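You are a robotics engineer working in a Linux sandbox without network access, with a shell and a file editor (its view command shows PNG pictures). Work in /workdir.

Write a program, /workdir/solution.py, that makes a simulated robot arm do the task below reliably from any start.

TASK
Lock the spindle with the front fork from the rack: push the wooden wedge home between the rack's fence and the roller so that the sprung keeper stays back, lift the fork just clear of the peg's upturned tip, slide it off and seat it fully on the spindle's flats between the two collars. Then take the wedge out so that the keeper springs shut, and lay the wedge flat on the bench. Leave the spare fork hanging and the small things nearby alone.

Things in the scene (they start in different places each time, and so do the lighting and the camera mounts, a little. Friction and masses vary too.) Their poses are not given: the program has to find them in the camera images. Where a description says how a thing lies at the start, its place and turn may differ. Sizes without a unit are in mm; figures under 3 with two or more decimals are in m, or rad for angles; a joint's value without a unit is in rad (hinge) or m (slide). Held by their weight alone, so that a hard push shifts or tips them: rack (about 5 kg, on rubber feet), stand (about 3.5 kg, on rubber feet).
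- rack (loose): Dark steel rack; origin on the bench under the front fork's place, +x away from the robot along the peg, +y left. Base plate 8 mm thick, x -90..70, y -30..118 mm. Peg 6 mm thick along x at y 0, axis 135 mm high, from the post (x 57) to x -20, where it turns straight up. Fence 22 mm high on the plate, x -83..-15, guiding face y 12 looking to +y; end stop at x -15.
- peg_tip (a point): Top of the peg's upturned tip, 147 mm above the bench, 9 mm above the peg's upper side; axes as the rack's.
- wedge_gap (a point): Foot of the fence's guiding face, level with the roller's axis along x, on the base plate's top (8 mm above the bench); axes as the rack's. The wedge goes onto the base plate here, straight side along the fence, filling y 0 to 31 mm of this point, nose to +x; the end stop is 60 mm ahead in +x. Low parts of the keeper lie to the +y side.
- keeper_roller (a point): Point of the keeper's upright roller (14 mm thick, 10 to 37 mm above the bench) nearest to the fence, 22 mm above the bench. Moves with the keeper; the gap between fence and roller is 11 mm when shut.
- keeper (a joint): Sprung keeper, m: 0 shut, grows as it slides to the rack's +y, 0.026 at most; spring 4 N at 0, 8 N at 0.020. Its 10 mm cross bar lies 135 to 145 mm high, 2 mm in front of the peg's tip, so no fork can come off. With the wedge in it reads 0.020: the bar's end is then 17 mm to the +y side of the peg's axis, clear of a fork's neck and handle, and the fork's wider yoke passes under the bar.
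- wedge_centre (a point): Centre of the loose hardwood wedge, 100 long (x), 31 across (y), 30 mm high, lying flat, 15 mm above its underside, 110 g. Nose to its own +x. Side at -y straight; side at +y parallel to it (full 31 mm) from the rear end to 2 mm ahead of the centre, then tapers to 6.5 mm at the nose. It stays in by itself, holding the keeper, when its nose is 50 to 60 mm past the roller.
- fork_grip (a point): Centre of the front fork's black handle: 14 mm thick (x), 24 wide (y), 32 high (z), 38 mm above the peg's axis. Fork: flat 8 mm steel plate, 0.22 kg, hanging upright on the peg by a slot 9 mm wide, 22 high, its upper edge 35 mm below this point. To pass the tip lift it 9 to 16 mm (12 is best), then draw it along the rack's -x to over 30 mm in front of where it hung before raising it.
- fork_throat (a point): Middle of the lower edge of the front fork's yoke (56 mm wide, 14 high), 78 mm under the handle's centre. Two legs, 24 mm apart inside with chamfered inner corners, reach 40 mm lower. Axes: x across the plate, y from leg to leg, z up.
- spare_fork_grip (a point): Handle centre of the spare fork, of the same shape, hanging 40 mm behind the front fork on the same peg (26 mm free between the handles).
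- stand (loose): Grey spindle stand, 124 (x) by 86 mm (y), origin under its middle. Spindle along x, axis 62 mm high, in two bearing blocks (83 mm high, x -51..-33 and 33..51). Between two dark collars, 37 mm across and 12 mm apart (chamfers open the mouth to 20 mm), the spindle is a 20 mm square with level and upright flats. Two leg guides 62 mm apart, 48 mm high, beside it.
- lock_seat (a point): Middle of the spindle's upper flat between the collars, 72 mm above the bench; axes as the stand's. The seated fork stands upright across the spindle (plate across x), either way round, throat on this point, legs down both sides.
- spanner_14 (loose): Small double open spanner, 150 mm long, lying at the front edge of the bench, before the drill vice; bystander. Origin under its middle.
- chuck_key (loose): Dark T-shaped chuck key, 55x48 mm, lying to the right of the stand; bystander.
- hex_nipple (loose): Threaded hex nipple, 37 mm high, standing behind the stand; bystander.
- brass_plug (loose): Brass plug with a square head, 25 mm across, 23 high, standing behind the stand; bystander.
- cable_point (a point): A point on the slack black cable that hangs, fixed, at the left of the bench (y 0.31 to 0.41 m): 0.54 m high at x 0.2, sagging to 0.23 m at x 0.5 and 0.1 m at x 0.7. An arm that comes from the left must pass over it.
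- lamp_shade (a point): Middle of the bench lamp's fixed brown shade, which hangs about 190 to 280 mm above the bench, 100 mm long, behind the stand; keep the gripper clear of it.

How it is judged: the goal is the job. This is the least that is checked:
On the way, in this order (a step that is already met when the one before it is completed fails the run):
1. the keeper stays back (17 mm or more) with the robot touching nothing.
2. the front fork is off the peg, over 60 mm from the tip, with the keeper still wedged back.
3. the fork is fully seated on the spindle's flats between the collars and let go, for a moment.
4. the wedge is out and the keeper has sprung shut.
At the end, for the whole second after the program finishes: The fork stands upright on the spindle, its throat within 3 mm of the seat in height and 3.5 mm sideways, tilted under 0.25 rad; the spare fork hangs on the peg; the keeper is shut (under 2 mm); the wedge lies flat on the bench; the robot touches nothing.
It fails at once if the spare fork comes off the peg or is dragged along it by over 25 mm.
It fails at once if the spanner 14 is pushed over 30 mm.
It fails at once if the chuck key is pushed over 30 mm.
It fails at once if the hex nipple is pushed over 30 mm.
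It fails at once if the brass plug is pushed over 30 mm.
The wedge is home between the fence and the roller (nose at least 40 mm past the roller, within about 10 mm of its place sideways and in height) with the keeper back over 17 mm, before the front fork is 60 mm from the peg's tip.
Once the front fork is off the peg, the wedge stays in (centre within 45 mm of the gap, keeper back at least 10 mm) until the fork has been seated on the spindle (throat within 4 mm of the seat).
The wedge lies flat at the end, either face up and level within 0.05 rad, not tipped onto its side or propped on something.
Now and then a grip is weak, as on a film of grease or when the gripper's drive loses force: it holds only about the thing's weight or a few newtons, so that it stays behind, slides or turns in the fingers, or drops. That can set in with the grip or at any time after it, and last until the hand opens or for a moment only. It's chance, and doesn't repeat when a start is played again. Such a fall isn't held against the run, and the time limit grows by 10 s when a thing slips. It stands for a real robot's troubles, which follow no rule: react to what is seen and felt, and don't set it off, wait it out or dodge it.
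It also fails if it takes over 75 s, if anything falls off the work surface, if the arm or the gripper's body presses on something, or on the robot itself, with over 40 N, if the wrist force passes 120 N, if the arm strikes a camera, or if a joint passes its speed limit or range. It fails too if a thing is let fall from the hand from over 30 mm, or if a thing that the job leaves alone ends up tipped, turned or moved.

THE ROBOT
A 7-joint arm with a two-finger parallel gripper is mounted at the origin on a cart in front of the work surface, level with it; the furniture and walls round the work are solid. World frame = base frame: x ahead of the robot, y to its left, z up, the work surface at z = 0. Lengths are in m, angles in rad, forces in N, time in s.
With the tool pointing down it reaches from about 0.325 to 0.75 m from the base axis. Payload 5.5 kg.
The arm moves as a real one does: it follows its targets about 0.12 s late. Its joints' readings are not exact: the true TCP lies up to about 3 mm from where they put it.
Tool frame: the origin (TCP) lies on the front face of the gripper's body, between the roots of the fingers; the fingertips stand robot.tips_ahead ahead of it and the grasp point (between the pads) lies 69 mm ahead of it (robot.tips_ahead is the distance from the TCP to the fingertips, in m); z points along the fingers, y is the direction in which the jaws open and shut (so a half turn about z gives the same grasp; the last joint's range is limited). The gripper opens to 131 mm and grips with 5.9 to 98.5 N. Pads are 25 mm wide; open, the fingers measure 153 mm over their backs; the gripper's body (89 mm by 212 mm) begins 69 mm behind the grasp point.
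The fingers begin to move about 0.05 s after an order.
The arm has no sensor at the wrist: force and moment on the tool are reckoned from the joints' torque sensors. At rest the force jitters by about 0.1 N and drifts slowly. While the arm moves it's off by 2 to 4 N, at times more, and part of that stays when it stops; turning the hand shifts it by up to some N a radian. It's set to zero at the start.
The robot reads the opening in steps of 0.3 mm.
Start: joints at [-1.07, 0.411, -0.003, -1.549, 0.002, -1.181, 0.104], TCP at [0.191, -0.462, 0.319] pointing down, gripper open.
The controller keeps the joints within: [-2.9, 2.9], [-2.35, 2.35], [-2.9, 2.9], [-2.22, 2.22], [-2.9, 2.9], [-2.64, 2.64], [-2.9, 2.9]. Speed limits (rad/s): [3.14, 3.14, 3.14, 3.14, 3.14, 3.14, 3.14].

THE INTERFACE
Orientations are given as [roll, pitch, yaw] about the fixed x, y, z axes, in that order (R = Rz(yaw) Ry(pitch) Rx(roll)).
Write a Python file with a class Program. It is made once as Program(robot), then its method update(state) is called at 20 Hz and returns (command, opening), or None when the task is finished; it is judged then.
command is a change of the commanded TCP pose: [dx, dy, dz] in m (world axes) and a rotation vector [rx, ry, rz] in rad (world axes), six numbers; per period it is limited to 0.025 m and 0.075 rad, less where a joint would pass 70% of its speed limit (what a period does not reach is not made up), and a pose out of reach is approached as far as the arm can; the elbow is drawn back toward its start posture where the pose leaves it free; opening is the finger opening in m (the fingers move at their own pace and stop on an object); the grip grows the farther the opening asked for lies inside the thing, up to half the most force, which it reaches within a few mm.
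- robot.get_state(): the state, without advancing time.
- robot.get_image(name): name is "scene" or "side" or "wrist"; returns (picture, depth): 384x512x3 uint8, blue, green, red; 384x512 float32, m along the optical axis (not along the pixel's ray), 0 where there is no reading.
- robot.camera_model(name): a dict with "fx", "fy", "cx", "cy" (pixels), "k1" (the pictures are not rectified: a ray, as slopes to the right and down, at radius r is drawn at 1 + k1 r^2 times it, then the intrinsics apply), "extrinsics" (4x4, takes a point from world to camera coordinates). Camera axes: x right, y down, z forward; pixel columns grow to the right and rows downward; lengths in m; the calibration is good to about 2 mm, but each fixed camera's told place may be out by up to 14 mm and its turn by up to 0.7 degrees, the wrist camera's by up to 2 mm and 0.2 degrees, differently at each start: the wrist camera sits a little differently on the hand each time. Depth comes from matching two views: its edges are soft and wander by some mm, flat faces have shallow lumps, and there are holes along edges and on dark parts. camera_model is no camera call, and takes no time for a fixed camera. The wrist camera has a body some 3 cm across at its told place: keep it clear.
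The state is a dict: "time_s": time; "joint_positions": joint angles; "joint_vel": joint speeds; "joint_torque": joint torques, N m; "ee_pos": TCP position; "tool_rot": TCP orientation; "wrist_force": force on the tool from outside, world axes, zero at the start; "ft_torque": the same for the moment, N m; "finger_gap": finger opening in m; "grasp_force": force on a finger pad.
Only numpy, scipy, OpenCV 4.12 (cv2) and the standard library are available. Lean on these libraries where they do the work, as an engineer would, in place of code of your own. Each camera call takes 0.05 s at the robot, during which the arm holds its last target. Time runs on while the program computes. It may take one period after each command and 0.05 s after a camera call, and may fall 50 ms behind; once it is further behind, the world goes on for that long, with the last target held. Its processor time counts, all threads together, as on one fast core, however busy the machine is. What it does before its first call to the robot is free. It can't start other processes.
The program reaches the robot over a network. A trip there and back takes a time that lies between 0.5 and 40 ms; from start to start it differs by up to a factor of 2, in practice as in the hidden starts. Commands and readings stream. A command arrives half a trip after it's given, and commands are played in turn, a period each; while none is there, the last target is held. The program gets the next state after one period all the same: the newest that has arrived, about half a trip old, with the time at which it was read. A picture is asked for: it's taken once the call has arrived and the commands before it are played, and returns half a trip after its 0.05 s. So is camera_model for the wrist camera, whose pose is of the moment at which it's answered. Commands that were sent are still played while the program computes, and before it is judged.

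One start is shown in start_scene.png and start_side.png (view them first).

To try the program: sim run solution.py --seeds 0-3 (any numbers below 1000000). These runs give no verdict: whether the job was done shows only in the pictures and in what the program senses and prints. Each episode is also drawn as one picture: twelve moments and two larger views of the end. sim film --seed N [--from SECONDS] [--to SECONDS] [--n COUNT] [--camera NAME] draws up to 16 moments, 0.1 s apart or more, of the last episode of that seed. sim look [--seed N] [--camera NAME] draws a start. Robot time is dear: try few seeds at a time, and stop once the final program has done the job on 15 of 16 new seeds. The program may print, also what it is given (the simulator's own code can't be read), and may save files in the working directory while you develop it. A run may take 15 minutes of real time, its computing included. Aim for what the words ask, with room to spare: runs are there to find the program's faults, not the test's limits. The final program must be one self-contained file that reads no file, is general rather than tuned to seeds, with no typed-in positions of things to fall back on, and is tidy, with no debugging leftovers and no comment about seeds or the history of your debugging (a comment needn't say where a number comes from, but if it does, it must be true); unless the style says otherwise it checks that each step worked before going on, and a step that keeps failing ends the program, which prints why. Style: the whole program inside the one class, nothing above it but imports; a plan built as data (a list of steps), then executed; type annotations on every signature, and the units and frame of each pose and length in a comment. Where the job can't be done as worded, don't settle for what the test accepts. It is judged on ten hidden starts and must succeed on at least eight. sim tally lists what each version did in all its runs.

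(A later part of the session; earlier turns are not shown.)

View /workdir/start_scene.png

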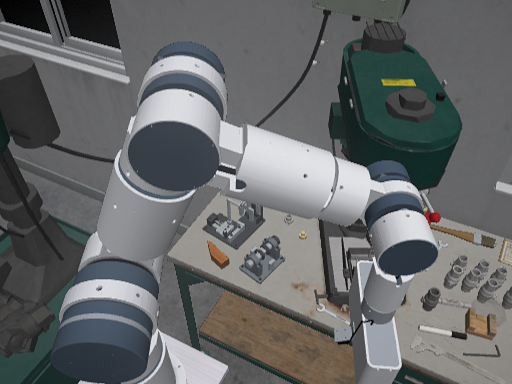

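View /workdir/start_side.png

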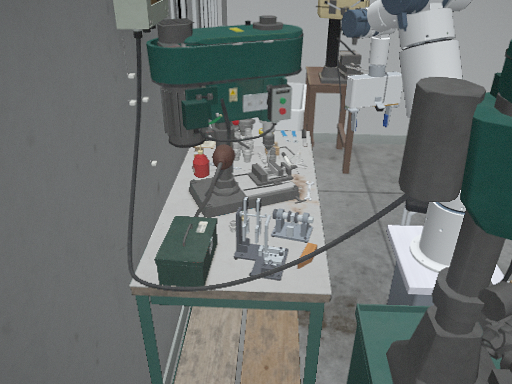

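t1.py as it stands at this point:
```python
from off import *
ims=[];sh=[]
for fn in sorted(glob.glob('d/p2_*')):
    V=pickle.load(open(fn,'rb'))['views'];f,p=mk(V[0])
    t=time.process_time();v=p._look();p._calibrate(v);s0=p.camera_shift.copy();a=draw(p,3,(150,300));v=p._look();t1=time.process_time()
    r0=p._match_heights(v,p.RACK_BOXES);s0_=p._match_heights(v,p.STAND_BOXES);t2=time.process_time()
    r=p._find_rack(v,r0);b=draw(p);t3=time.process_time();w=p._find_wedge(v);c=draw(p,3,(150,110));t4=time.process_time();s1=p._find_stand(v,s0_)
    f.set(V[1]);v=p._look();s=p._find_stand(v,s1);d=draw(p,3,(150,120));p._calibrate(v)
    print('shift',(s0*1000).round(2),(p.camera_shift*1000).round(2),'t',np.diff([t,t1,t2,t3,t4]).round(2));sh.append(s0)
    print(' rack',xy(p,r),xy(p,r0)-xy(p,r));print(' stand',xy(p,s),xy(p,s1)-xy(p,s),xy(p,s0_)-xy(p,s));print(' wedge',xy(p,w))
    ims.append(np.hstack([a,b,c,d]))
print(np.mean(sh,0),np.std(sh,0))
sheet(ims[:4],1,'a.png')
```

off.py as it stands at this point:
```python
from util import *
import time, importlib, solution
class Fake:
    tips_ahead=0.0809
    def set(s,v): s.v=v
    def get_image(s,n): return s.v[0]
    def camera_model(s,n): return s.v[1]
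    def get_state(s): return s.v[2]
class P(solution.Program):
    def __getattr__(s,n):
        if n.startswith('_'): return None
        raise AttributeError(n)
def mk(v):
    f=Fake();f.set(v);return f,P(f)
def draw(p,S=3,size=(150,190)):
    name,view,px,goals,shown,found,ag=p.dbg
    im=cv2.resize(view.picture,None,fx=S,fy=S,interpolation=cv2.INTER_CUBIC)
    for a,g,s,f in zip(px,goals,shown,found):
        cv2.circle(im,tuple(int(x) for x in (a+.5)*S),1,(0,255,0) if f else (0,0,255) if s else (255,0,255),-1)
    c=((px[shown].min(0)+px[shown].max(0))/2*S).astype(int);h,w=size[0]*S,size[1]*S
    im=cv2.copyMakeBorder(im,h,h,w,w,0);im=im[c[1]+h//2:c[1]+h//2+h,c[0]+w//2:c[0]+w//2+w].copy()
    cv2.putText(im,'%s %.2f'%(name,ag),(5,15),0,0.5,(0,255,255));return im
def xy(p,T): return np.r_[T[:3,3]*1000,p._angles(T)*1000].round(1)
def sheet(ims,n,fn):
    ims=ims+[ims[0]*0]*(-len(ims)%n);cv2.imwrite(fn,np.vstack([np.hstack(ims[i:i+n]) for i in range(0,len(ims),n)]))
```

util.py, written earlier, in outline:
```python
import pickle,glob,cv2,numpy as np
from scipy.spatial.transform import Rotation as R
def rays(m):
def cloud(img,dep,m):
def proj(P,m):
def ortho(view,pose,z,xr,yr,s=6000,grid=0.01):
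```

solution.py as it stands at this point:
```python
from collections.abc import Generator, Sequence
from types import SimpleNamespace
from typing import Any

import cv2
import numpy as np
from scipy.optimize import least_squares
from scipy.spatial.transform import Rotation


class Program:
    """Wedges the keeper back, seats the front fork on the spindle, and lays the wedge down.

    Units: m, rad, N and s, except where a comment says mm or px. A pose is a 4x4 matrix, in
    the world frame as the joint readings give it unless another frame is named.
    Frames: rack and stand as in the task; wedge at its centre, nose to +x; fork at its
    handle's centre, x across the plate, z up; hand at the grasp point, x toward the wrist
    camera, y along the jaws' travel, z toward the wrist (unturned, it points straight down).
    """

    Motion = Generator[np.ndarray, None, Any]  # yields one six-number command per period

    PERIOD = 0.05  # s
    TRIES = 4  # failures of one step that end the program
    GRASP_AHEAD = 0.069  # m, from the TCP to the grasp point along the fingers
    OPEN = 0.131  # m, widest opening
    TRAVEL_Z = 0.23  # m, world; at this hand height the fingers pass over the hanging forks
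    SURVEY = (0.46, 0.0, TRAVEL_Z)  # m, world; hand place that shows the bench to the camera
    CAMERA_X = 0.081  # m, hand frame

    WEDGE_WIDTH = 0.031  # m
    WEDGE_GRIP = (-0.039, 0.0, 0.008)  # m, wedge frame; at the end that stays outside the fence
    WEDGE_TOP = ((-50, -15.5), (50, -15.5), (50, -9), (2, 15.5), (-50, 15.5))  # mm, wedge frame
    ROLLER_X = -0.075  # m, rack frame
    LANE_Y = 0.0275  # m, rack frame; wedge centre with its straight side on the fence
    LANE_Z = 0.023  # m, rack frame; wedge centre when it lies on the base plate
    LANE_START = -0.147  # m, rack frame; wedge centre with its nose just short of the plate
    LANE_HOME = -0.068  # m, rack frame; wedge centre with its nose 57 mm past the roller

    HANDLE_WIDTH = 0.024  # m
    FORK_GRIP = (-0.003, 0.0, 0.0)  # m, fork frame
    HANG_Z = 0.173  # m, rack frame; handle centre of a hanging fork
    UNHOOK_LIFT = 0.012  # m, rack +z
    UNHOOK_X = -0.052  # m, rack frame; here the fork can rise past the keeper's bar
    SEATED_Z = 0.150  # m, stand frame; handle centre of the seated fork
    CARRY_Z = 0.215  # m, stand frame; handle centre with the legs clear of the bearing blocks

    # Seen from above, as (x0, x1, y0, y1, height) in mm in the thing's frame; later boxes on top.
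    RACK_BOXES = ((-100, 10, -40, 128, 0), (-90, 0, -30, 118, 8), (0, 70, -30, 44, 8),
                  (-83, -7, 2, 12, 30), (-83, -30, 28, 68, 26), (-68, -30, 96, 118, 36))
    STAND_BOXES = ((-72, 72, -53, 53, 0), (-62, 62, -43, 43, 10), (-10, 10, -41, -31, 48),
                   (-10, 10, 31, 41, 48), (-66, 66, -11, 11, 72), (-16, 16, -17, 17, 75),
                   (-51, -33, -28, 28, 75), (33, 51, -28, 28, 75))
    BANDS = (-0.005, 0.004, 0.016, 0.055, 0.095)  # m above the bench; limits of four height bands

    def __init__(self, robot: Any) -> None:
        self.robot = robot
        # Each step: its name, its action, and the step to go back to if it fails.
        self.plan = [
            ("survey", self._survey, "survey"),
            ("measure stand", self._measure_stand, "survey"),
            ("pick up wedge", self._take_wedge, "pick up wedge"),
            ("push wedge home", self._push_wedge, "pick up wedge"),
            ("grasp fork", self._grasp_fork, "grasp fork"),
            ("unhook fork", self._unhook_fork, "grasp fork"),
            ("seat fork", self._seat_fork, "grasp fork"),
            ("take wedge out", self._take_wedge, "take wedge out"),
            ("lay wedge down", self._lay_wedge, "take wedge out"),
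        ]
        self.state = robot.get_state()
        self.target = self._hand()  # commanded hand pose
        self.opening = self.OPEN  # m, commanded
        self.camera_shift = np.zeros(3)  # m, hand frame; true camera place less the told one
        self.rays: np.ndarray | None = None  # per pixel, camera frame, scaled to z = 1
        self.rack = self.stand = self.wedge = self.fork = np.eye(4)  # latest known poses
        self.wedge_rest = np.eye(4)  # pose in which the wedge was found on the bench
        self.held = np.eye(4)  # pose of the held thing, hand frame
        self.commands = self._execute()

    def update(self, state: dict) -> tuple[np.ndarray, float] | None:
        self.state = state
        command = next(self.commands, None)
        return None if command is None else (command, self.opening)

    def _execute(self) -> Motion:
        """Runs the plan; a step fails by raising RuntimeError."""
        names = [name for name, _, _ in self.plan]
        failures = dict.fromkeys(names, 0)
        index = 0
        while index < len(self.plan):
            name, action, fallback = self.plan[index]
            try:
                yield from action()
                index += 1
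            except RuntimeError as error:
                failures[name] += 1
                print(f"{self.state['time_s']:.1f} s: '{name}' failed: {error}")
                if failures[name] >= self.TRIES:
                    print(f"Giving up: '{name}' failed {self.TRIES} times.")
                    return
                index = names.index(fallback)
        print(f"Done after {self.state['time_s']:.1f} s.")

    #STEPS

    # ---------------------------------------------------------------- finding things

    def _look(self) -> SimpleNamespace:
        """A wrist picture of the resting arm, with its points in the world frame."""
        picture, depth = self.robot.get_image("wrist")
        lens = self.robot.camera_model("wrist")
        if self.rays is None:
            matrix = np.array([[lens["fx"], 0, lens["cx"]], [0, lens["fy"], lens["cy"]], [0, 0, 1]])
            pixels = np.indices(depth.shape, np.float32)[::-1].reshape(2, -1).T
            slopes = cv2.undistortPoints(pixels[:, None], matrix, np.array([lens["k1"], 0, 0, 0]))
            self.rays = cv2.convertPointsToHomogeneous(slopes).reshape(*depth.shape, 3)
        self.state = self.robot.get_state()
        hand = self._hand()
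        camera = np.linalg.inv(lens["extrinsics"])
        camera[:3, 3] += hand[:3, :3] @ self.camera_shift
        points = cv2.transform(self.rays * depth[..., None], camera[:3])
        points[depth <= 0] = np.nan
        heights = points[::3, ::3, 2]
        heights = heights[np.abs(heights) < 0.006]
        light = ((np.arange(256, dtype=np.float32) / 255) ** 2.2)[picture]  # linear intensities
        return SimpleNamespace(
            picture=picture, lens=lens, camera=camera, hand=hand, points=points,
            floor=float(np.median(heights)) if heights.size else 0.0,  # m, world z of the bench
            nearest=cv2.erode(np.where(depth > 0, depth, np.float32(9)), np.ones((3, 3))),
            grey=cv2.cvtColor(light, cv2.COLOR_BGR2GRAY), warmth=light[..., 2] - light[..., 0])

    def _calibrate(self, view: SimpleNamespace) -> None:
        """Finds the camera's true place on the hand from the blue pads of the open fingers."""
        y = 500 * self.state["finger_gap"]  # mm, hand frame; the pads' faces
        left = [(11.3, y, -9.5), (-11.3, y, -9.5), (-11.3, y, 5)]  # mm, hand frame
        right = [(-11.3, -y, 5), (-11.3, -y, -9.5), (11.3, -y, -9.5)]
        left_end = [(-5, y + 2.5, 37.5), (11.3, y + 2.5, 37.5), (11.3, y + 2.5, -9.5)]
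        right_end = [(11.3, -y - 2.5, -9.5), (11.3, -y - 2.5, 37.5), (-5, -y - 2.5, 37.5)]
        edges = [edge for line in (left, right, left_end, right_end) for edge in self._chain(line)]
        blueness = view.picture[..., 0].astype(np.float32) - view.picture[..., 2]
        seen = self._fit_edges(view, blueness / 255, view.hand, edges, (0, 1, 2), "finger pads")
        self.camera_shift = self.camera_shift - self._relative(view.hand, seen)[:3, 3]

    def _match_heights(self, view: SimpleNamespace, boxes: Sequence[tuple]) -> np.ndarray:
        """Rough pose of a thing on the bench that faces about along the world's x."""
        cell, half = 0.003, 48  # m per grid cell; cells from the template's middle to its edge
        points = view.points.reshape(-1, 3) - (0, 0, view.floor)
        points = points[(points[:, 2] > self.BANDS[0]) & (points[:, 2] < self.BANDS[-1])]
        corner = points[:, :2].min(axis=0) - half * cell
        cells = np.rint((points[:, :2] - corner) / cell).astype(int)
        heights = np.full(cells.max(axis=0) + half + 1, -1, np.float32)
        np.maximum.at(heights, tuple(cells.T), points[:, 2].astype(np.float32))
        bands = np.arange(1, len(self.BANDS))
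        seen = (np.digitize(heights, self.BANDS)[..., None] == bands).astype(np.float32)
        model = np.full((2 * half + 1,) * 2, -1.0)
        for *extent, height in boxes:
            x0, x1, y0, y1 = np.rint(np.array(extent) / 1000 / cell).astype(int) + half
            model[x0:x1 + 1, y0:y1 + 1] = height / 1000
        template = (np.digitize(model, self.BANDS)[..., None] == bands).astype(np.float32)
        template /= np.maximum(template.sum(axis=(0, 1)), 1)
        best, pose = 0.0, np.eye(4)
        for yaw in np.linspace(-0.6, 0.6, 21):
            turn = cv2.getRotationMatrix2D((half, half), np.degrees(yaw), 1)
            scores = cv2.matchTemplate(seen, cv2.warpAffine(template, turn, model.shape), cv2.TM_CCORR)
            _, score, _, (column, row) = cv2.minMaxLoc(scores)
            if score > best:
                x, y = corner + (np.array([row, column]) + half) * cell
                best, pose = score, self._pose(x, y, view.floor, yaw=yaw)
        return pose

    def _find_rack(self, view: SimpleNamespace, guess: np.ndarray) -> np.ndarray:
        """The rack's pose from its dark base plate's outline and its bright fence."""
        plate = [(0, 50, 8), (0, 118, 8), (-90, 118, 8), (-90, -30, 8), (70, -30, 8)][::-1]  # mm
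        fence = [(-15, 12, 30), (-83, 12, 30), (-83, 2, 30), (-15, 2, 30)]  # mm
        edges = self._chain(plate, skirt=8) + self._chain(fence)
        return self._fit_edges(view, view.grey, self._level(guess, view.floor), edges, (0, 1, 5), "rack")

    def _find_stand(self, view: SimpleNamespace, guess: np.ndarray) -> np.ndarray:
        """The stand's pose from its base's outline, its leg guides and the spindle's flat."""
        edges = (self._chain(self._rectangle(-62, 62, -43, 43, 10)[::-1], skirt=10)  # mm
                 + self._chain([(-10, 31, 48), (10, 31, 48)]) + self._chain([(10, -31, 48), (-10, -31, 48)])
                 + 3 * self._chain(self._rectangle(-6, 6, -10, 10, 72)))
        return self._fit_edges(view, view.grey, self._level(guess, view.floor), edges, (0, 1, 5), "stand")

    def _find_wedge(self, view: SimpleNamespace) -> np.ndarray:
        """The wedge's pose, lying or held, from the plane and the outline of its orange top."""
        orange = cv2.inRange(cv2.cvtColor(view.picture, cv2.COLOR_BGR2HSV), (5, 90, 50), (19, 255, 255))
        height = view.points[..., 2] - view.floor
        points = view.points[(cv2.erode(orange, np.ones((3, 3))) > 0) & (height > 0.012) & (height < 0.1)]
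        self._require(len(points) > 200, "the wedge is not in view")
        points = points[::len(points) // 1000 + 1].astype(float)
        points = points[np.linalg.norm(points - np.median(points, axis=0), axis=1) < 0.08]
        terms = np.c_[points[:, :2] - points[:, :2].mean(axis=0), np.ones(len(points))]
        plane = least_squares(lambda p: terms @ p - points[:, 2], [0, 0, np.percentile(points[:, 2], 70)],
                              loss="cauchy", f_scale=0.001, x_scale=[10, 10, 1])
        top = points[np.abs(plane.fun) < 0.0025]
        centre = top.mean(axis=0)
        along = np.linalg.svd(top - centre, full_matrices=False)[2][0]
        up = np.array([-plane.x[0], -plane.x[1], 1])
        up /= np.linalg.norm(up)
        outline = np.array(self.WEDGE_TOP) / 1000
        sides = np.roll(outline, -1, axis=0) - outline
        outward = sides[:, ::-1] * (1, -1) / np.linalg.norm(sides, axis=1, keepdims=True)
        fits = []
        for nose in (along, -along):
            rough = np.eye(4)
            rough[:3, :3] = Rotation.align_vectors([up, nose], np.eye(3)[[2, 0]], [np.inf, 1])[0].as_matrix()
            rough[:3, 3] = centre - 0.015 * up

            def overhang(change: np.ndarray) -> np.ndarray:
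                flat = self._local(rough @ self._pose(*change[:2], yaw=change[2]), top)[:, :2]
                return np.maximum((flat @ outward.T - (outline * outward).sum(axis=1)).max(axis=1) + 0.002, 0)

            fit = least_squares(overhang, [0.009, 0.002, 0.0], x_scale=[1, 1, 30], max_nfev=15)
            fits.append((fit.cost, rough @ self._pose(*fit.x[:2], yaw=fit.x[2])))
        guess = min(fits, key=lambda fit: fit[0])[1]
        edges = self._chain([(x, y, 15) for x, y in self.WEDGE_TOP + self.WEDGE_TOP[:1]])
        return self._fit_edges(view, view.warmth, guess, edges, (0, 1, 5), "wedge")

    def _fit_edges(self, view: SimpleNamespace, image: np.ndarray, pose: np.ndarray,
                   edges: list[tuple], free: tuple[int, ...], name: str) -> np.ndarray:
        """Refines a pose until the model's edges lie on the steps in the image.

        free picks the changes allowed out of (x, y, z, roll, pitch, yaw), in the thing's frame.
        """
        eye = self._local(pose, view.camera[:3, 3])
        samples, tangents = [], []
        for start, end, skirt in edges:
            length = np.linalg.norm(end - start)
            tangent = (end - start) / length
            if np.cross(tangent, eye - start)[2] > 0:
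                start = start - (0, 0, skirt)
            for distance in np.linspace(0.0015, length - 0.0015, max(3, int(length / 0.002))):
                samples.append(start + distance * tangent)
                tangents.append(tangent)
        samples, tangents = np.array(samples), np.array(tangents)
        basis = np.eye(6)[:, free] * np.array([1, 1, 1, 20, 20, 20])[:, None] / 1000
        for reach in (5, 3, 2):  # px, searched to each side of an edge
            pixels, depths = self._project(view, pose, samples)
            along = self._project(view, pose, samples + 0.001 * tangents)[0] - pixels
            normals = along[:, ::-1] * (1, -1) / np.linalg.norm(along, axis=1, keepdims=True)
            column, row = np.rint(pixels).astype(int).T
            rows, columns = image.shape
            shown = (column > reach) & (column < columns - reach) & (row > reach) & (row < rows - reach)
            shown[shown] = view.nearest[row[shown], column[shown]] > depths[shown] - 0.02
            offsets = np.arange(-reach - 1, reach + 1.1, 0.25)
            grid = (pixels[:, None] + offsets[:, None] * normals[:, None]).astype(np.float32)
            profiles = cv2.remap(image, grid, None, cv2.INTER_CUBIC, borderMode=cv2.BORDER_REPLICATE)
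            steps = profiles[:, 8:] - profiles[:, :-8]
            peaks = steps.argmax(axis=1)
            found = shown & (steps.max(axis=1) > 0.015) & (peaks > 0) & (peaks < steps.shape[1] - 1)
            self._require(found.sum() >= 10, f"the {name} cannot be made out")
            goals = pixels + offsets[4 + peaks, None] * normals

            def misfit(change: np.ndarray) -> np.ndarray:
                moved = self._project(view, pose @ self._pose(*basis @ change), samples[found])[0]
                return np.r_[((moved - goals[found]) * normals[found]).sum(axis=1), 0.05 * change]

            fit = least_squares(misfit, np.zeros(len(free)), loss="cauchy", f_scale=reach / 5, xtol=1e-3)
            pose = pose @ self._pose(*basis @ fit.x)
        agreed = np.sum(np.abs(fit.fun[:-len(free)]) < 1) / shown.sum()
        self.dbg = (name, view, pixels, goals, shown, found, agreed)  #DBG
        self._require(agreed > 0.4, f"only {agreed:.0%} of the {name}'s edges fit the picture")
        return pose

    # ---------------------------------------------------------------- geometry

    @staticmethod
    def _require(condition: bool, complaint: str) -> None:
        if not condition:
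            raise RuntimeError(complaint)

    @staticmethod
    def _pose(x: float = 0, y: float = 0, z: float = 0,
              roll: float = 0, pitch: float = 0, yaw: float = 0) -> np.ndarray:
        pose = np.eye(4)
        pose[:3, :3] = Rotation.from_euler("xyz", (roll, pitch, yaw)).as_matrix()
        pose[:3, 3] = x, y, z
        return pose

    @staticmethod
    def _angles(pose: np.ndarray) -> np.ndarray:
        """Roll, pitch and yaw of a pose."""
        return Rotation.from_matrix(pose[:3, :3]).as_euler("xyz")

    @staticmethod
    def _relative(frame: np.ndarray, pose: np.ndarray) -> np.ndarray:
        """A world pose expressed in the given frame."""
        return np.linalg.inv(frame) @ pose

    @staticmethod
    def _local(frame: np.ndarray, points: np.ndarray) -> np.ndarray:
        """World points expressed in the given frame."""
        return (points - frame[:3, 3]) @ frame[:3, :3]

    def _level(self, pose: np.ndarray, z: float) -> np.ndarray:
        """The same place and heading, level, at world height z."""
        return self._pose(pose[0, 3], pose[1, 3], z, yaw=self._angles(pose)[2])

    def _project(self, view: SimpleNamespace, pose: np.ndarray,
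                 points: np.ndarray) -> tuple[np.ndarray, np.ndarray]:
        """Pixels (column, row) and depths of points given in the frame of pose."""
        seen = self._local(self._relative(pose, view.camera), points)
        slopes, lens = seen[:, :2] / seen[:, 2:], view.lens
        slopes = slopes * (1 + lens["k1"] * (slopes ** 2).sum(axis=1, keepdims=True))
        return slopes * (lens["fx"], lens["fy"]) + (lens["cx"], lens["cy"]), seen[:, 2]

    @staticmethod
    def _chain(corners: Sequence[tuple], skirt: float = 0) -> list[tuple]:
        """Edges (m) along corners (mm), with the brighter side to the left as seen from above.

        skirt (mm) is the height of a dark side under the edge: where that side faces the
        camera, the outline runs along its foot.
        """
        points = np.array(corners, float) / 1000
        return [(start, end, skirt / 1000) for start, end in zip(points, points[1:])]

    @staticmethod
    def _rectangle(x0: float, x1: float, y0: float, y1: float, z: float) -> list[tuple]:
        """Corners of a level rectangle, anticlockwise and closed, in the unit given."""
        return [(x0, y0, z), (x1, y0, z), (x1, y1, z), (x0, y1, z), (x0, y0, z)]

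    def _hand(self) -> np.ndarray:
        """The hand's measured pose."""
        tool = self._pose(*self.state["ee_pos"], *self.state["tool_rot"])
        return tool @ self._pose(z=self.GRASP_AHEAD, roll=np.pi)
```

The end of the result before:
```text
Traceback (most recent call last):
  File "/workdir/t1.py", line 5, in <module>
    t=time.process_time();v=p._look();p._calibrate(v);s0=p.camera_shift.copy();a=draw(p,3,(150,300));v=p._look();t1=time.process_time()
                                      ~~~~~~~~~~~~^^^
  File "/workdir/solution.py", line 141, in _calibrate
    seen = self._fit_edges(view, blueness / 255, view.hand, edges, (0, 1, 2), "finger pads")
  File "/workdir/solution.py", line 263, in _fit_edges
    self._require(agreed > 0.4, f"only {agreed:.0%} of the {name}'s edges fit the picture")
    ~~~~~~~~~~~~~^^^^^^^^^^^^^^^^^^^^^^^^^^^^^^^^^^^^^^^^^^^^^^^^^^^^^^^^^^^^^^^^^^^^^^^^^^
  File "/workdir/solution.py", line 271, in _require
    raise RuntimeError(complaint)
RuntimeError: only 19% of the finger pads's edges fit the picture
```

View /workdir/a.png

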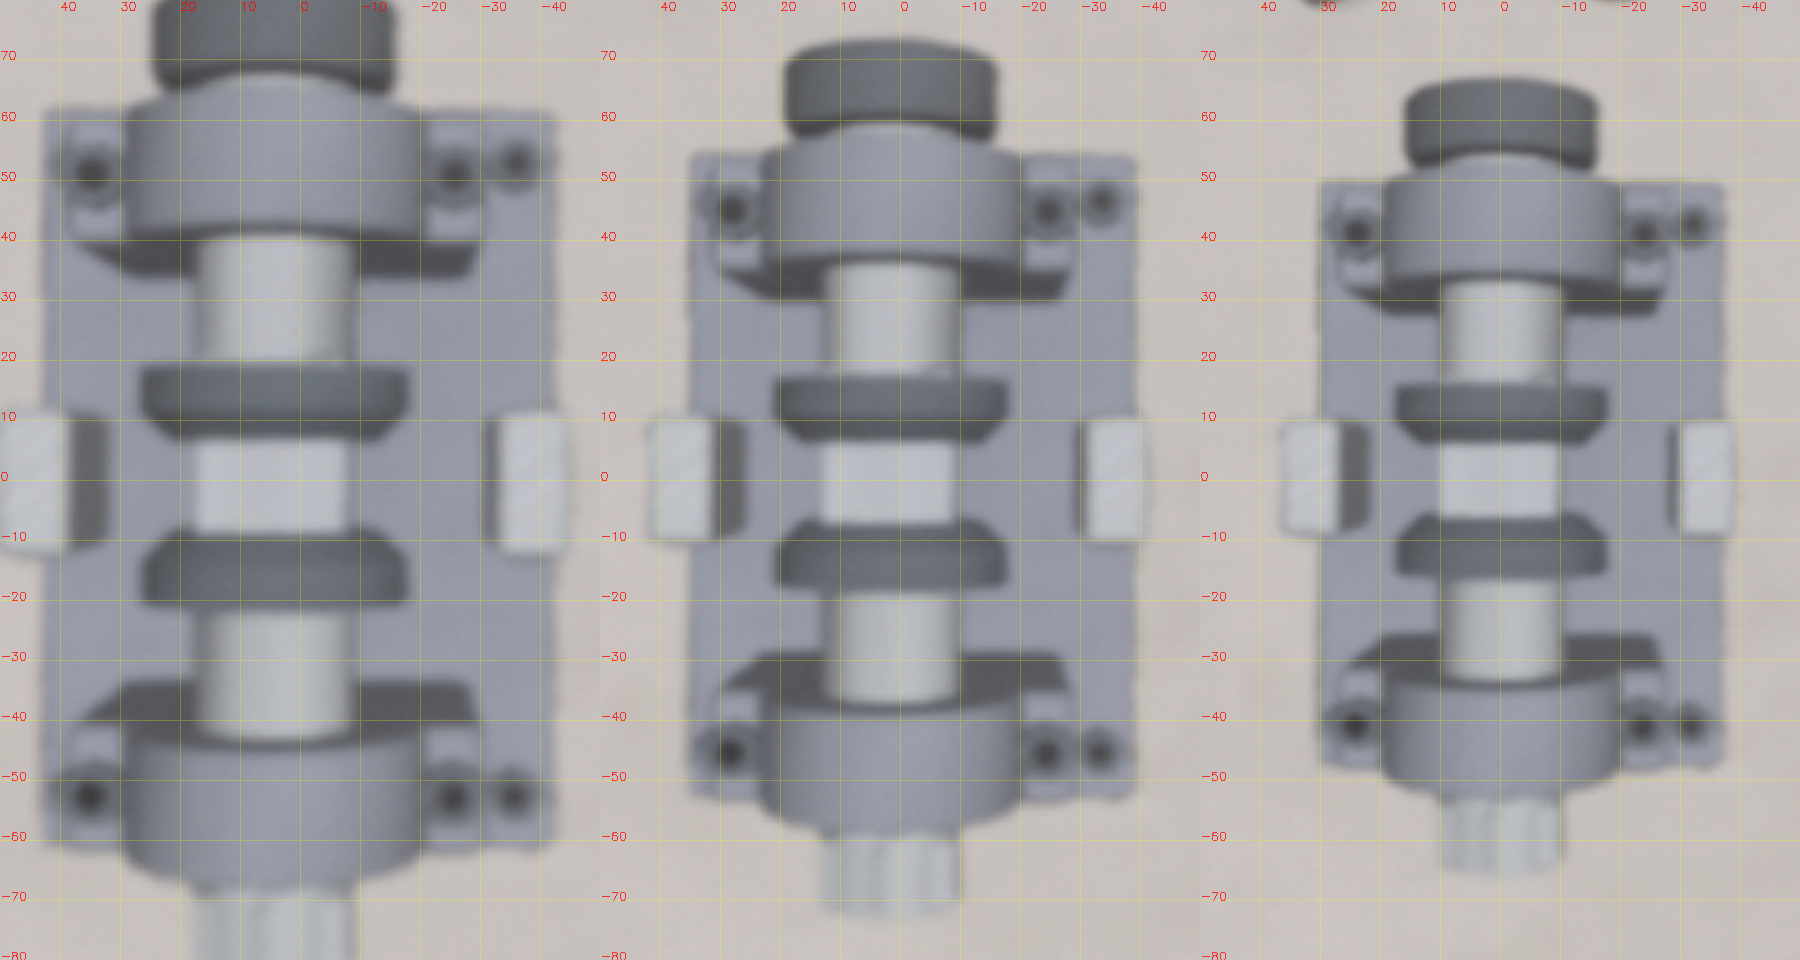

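```bash
cd /workdir; python3 - <<'E'
s=open('solution.py').read()
a=s.index("        left = [(11.3");b=s.index("        blueness")
s=s[:a]+"""        corners = np.array([(-11.3, y, 5), (-11.3, y, -9.5), (11.3, y, -9.5), (11.3, y + 2.5, -9.5),
                            (11.3, y + 2.5, 37.5), (-5, y + 2.5, 37.5)])  # mm, hand frame; left pad
        edges = self._chain(corners) + self._chain(corners[::-1] * (1, -1, 1))
"""+s[b:]
open('solution.py','w').write(s)
E
python3 t1.py
```

View /workdir/a.png

```text
shift [-0.66  1.14 -1.27] [-0.78  1.07 -1.34] t [0.06 0.37 0.02 0.02]
 rack [611.4  49.6  -0.7   0.    0.   -7.3] [ 1.5 -0.9  0.   0.   0.   7.3]
 stand [ 514.7 -149.8   -0.6    0.     0.   270.4] [ 0.4  1.3 -0.1  0.   0.  -1.3] [ -0.8   0.5  -0.1   0.    0.  -30.4]
 wedge [ 456.9   50.3   14.1   24.6   -1.8 1135.1]
shift [-0.96  1.13  1.04] [-0.94  1.06  1.08] t [0.04 0.36 0.02 0.02]
 rack [ 618.    -1.2    1.6    0.     0.  -155.6] [ -0.1  -0.5   0.    0.    0.  -24.4]
 stand [ 511.  -126.6    1.2    0.     0.   -76.6] [ 0.9  2.4  0.4  0.   0.  -5.9] [ 1.9  1.9  0.4  0.   0.  16.6]
 wedge [ 475.3  134.6   16.3   21.6   -2.4 1295.2]
shift [0.83 1.38 0.02] [ 0.73  1.36 -0.03] t [0.05 0.36 0.02 0.02]
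 rack [ 615.9   42.3    0.7    0.     0.  -155.6] [ -1.1  -1.5   0.    0.    0.  -24.4]
 stand [511.8 -89.4   0.4   0.    0.   75.1] [ 0.5  1.9  0.3  0.   0.  -1.5] [  1.    1.2   0.3   0.    0.  -15.1]
 wedge [ 440.8   79.4   15.    30.    -2.7 1050.3]
shift [-2.05  1.74  0.17] [-2.13  1.64  0.24] t [0.04 0.36 0.02 0.02]
 rack [625.3  11.9   1.7   0.    0.  -97.7] [ -1.5  -1.2   0.    0.    0.  -22.3]
 stand [ 526.9 -135.7    1.1    0.     0.   201.2] [ 0.4  2.   0.6  0.   0.  -2.9] [  0.9   2.4   0.6   0.    0.  -21.2]
 wedge [467.5  52.1  16.1  14.2  -4.2 997.1]
shift [-0.53  0.62 -1.01] [-0.49  0.59 -0.98] t [0.04 0.36 0.02 0.02]
 rack [ 629.4   52.7   -0.9    0.     0.  -113.2] [ 0.2 -0.4  0.   0.   0.  -6.8]
 stand [ 519.6 -184.    -0.9    0.     0.    31.3] [ 0.5  0.9  0.   0.   0.  -5.8] [ -1.    2.3   0.    0.    0.  -31.3]
 wedge [ 468.7  118.    13.7   -3.1    1.3 1572.9]
shift [-0.6   1.73 -1.94] [-0.53  1.67 -1.9 ] t [0.04 0.36 0.02 0.02]
 rack [618.5  33.1  -0.6   0.    0.  -70.2] [ 1.5 -0.9  0.   0.   0.  10.2]
 stand [ 513.9 -129.9   -0.5    0.     0.   169. ] [ 0.5  1.7 -0.1  0.   0.  -5.8] [ 1.1  3.1 -0.1  0.   0.  11. ]
 wedge [ 427.6   76.8   14.2   33.7   -5.2 1304.9]
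shift [-0.24  0.5  -0.86] [-0.15  0.52 -0.86] t [0.04 0.36 0.02 0.02]
 rack [608.2  44.3   0.3   0.    0.   52.4] [1.2 1.  0.  0.  0.  7.6]
 stand [ 460.  -161.1    0.     0.     0.   -53.2] [ 0.4  1.3  0.3  0.   0.  -6.3] [-0.6  2.4  0.3  0.   0.  -6.8]
 wedge [ 435.7   81.1   14.5    8.6    3.5 1316.1]
shift [-0.93  1.96 -0.94] [-0.98  1.94 -0.93] t [0.04 0.37 0.02 0.02]
 rack [585.5   3.7   1.1   0.    0.   51. ] [-0.8  0.5  0.   0.   0.   9. ]
 stand [ 493.2 -172.2    0.8    0.     0.   166.6] [ 1.1  1.5  0.3  0.   0.  -5.5] [ 1.5  2.4  0.3  0.   0.  13.4]
 wedge [ 421.9  106.7   15.1    8.3   -4.8 1349.9]
shift [ 0.47 -0.11  0.71] [ 0.53 -0.14  0.6 ] t [0.04 0.36 0.02 0.02]
 rack [ 610.3   28.1   -0.4    0.     0.  -137.4] [ -2.6  -1.7   0.    0.    0.  -42.6]
 stand [ 519.2 -166.8   -0.3    0.     0.   255.6] [ 0.9  1.3 -0.1  0.   0.  -5. ] [ 1.5  1.2 -0.1  0.   0.  44.4]
 wedge [ 425.5  101.9   14.4    5.2   -2.8 1798.7]
shift [0.66 1.73 0.44] [0.75 1.74 0.38] t [0.04 0.36 0.02 0.02]
 rack [ 571.    26.1    0.5    0.     0.  -174.3] [-0.7 -0.4  0.   0.   0.  -5.7]
 stand [ 460.1 -131.7    0.3    0.     0.   169.6] [ 0.5  1.7  0.2  0.   0.  -3. ] [ 2.2  1.4  0.2  0.   0.  10.4]
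 wedge [ 422.1   86.9   14.6   34.6    6.  1386.1]
[-0.0004  0.0012 -0.0004] [0.0008 0.0006 0.0009]
```

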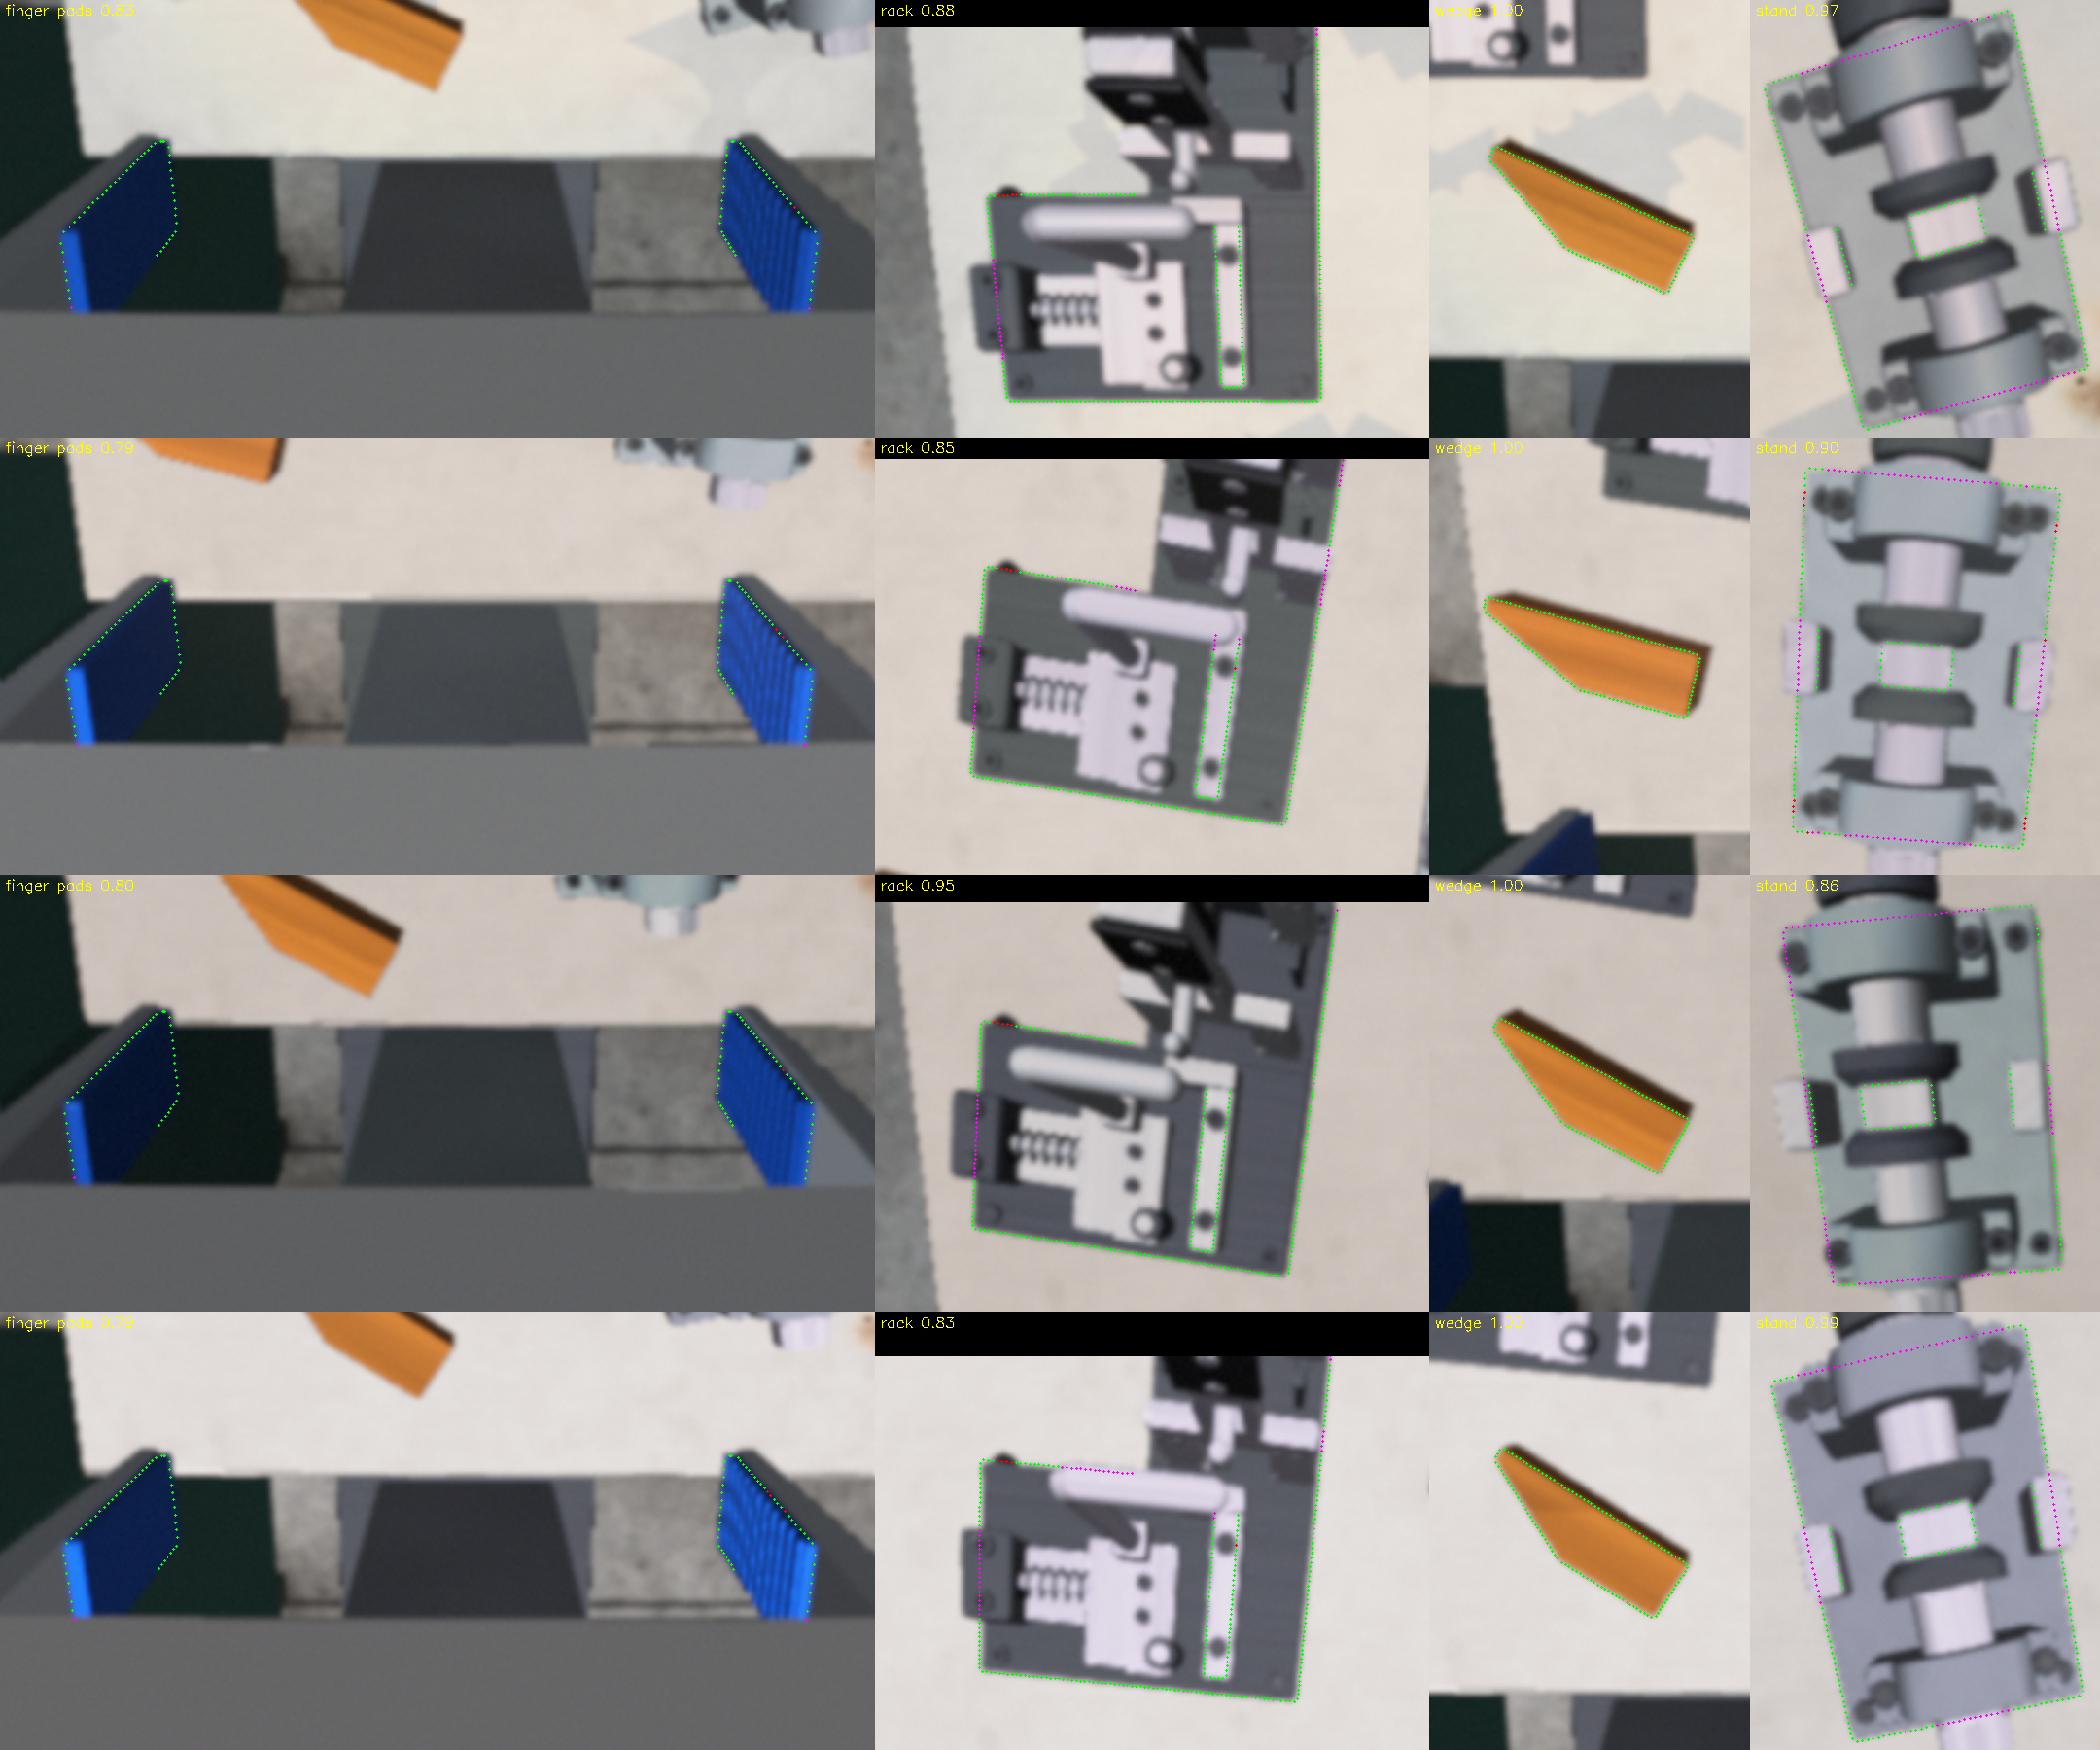

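```bash
cd /workdir; cat > t2.py <<'E'
from off import *
from scipy.optimize import least_squares
V=pickle.load(open(sorted(glob.glob('d/p1_*'))[0],'rb'))['views']
for gam in (1.0,1.5,2.2):
  f,p=mk(V[9]);v=p._look();p._calibrate(v);v=p._look();r0=p._match_heights(v,p.RACK_BOXES);s0=p._match_heights(v,p.STAND_BOXES)
  print('gamma',gam,p.camera_shift*1000)
  for k in (0,1,2,3,4,5,6,7,8,9,10):
    f.set(V[k]);v=p._look();v.grey=cv2.cvtColor(((v.picture/255.)**gam).astype(np.float32),cv2.COLOR_BGR2GRAY);o=''
    for fn,g in ((p._find_rack,r0),(p._find_stand,s0)):
      try:
        T=fn(v,g);T=fn(v,T);n,_,px,goals,sh,fo,ag=p.dbg
        o+=' %s %s ag %.2f rms %.2f |'%(n,xy(p,T)[[0,1,2,5]],ag,np.median(np.linalg.norm(goals-px,axis=1)[fo]))
      except RuntimeError as e: o+=str(e)
    print(k,o)
E
python3 t2.py
```

```text
gamma 1.0 [-0.0475 -0.1831 -0.7697]
0  rack [620.9   2.6   1.3 105.8] ag 0.85 rms 0.25 | stand [ 527.9 -112.     1.3  -30.8] ag 1.00 rms 0.25 |
1  rack [620.7   3.8   1.4 105.3] ag 0.84 rms 0.25 | stand [ 527.7 -111.2    1.4  -27. ] ag 0.95 rms 0.25 |
2  rack [620.5   3.8   1.7 106.6] ag 0.84 rms 0.50 | stand [ 527.5 -111.1    1.7  -44.1] ag 0.91 rms 0.25 |
3  rack [619.9   3.1   0.  102.7] ag 0.68 rms 0.00 | stand [ 527.  -112.9    0.   -29.2] ag 0.84 rms 0.25 |
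4  rack [619.8   2.4   0.6 105.1] ag 0.68 rms 0.50 | stand [ 526.9 -113.4    0.6  -29.2] ag 1.00 rms 0.25 |
5  rack [619.8   1.6   0.8 103.4] ag 0.72 rms 0.50 | stand [ 526.5 -113.8    0.8  -30.2] ag 1.00 rms 0.25 |
6  rack [620.9   3.2   0.5 104.8] ag 0.88 rms 0.25 | stand [ 527.4 -111.7    0.5  -38.7] ag 0.99 rms 0.25 |
7  rack [621.1   2.9   0.7 104.3] ag 0.91 rms 0.25 | stand [ 528.2 -113.2    0.7  -31.9] ag 0.97 rms 0.25 |
8  rack [622.4   2.9   1.  103.8] ag 0.87 rms 0.25 | stand [ 529.3 -112.9    1.   -27.8] ag 0.91 rms 0.25 |
9  rack [620.4   2.2   0.8 104.8] ag 0.89 rms 0.25 | stand [ 527.  -112.5    0.8  -35.1] ag 0.97 rms 0.25 |
10  rack [620.9   2.3   1.2 104.6] ag 0.86 rms 0.25 | stand [ 527.8 -112.4    1.2  -30.6] ag 0.99 rms 0.25 |
gamma 1.5 [-0.0475 -0.1831 -0.7697]
0  rack [620.7   2.5   1.3 105.2] ag 0.89 rms 0.25 | stand [ 527.9 -111.9    1.3  -31.1] ag 1.00 rms 0.25 |
1  rack [620.7   3.8   1.4 105.5] ag 0.85 rms 0.25 | stand [ 527.6 -111.2    1.4  -29.3] ag 0.97 rms 0.25 |
2  rack [620.5   3.6   1.7 106.8] ag 0.81 rms 0.25 | stand [ 527.4 -111.2    1.7  -42.7] ag 0.93 rms 0.25 |
3  rack [619.8   3.    0.  102.6] ag 0.68 rms 0.00 | stand [ 527.  -112.7    0.   -29.9] ag 0.84 rms 0.25 |
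4  rack [619.9   1.3   0.6 106.3] ag 0.65 rms 0.50 | stand [ 526.9 -113.4    0.6  -29.7] ag 1.00 rms 0.25 |
5  rack [619.7   1.4   0.8 105. ] ag 0.79 rms 0.50 | stand [ 526.5 -113.9    0.8  -30. ] ag 0.96 rms 0.25 |
6  rack [620.8   3.1   0.5 103.5] ag 0.88 rms 0.25 | stand [ 527.6 -111.8    0.5  -35.9] ag 0.91 rms 0.25 |
7  rack [621.    2.9   0.7 103.6] ag 0.90 rms 0.25 | stand [ 528.3 -113.     0.7  -32.3] ag 0.96 rms 0.25 |
8  rack [622.3   2.8   1.  103.5] ag 0.87 rms 0.25 | stand [ 529.2 -112.8    1.   -29.4] ag 0.92 rms 0.25 |
9  rack [620.3   2.    0.8 104.1] ag 0.90 rms 0.25 | stand [ 527.1 -112.5    0.8  -33.7] ag 0.98 rms 0.25 |
10  rack [620.8   2.2   1.2 104.7] ag 0.86 rms 0.25 | stand [ 527.7 -112.4    1.2  -30.2] ag 1.00 rms 0.25 |
gamma 2.2 [-0.0475 -0.1831 -0.7697]
0  rack [620.6   2.3   1.3 104.5] ag 0.94 rms 0.25 | stand [ 527.8 -111.8    1.3  -31.2] ag 1.00 rms 0.25 |
1  rack [620.5   3.7   1.4 105.4] ag 0.87 rms 0.25 | stand [ 527.5 -111.2    1.4  -30.7] ag 0.93 rms 0.25 |
2  rack [620.3   3.5   1.7 106.2] ag 0.85 rms 0.25 | stand [ 527.4 -111.4    1.7  -36.7] ag 0.85 rms 0.25 |
3  rack [619.7   2.9   0.  102.6] ag 0.68 rms 0.25 | stand [ 526.9 -112.5    0.   -29.1] ag 0.85 rms 0.00 |
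4  rack [619.7   1.    0.6 104.3] ag 0.68 rms 0.25 | stand [ 526.9 -113.4    0.6  -30.4] ag 0.97 rms 0.25 |
5  rack [619.7   0.9   0.8 108.7] ag 0.86 rms 0.25 | stand [ 526.5 -113.9    0.8  -29.1] ag 0.95 rms 0.25 |
6  rack [620.7   3.    0.5 102.8] ag 0.90 rms 0.25 | stand [ 527.8 -111.8    0.5  -34.6] ag 0.85 rms 0.25 |
7  rack [620.9   2.9   0.7 102.8] ag 0.91 rms 0.25 | stand [ 528.3 -112.8    0.7  -32.4] ag 0.95 rms 0.25 |
8  rack [622.1   2.7   1.  103. ] ag 0.89 rms 0.25 | stand [ 529.1 -112.8    1.   -31.4] ag 0.94 rms 0.25 |
9  rack [620.2   1.9   0.8 103.1] ag 0.93 rms 0.25 | stand [ 527.3 -112.4    0.8  -33.1] ag 1.00 rms 0.25 |
10  rack [620.6   2.    1.2 104.8] ag 0.91 rms 0.25 | stand [ 527.7 -112.4    1.2  -30.7] ag 0.98 rms 0.25 |
```

```bash
cd /workdir; cat > v9.py <<'E'
from util import *
from scipy.spatial import cKDTree
d=pickle.load(open(sorted(glob.glob('d/p1_*'))[0],'rb'))['fixed']
P=[]
for n in ('side','scene'):
    (i,dep),m=d[n];p=cloud(i,dep,m);k=(dep>0)&(abs(p[...,2])<0.03)&(p[...,0]>.4)&(p[...,0]<.7)&(abs(p[...,1])<.2);z0=np.median(p[k][:,2]);p[...,2]-=z0
    ok=(cv2.dilate(dep,np.ones((3,3)))-cv2.erode(dep,np.ones((3,3))))<0.03
    k=ok&(dep>0)&(p[...,2]>0.19)&(p[...,2]<0.7)&(p[...,0]>0.42)&(p[...,0]<0.8)&(p[...,1]<-0.03)&(p[...,1]>-0.45);P=p[k];print(n,z0)
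    for z in np.arange(0.2,0.66,0.04):
        print('z%.2f'%z,[ (round(x,2),round(float(P[q][:,1].max()),3)) for x in np.arange(0.44,0.76,0.04).tolist() for q in [(abs(P[:,2]-z-.02)<.02)&(abs(P[:,0]-x-.02)<.02)] if q.sum()>2])
V=pickle.load(open(sorted(glob.glob('d/p1_*'))[0],'rb'))['views']
(i,dep),m,_=V[3];p=cloud(i,dep,m);k=(dep>0)&(abs(p[...,2])<0.004);print('bench edge',np.percentile(p[k][:,0],0.2),np.percentile(p[k][:,1],99.8))
cv2.imwrite('a.png',cv2.resize(d['side'][0][0][20:220,130:420],None,fx=4,fy=4,interpolation=cv2.INTER_CUBIC))
E
python3 v9.py
```

View /workdir/a.png

```text
side -0.003044910165697634
z0.20 [(0.52, -0.378), (0.56, -0.374), (0.68, -0.104)]
z0.24 [(0.56, -0.335), (0.68, -0.095), (0.72, -0.124)]
z0.28 [(0.56, -0.352), (0.68, -0.271), (0.72, -0.279)]
z0.32 [(0.48, -0.284), (0.52, -0.272), (0.56, -0.303), (0.6, -0.287), (0.64, -0.289), (0.68, -0.257), (0.72, -0.174)]
z0.36 [(0.48, -0.283), (0.52, -0.279), (0.56, -0.284), (0.6, -0.28), (0.64, -0.274), (0.68, -0.249), (0.72, -0.174)]
z0.40 [(0.48, -0.283), (0.52, -0.277), (0.56, -0.28), (0.6, -0.28), (0.64, -0.275), (0.68, -0.253), (0.72, -0.216)]
z0.44 [(0.48, -0.307), (0.52, -0.276), (0.56, -0.264), (0.6, -0.249), (0.64, -0.224), (0.68, -0.209), (0.72, -0.188)]
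z0.48 [(0.48, -0.292), (0.52, -0.276), (0.56, -0.261), (0.6, -0.243), (0.64, -0.219), (0.68, -0.205), (0.72, -0.188)]
z0.52 [(0.44, -0.331), (0.48, -0.294), (0.52, -0.278), (0.56, -0.263), (0.6, -0.242), (0.64, -0.218), (0.68, -0.205), (0.72, -0.191)]
z0.56 [(0.44, -0.323), (0.48, -0.294), (0.52, -0.279), (0.56, -0.254), (0.6, -0.24), (0.64, -0.219), (0.68, -0.206), (0.72, -0.19)]
z0.60 [(0.48, -0.314), (0.52, -0.3), (0.56, -0.283), (0.6, -0.257), (0.64, -0.252), (0.68, -0.22), (0.72, -0.22)]
z0.64 []
scene 0.002855379325860108
z0.20 []
z0.24 []
z0.28 []
z0.32 []
z0.36 []
z0.40 []
z0.44 [(0.48, -0.302), (0.52, -0.293)]
z0.48 [(0.48, -0.298), (0.52, -0.281), (0.56, -0.262), (0.6, -0.256)]
z0.52 [(0.44, -0.345), (0.48, -0.297), (0.52, -0.282), (0.56, -0.261), (0.6, -0.252), (0.64, -0.221), (0.68, -0.215)]
z0.56 [(0.44, -0.346), (0.48, -0.304), (0.52, -0.279), (0.56, -0.256), (0.6, -0.244), (0.64, -0.218), (0.68, -0.206), (0.72, -0.182)]
z0.60 [(0.52, -0.343), (0.56, -0.332), (0.6, -0.331), (0.64, -0.325)]
z0.64 []
bench edge 0.37840774290951984 0.19701338484047004
```

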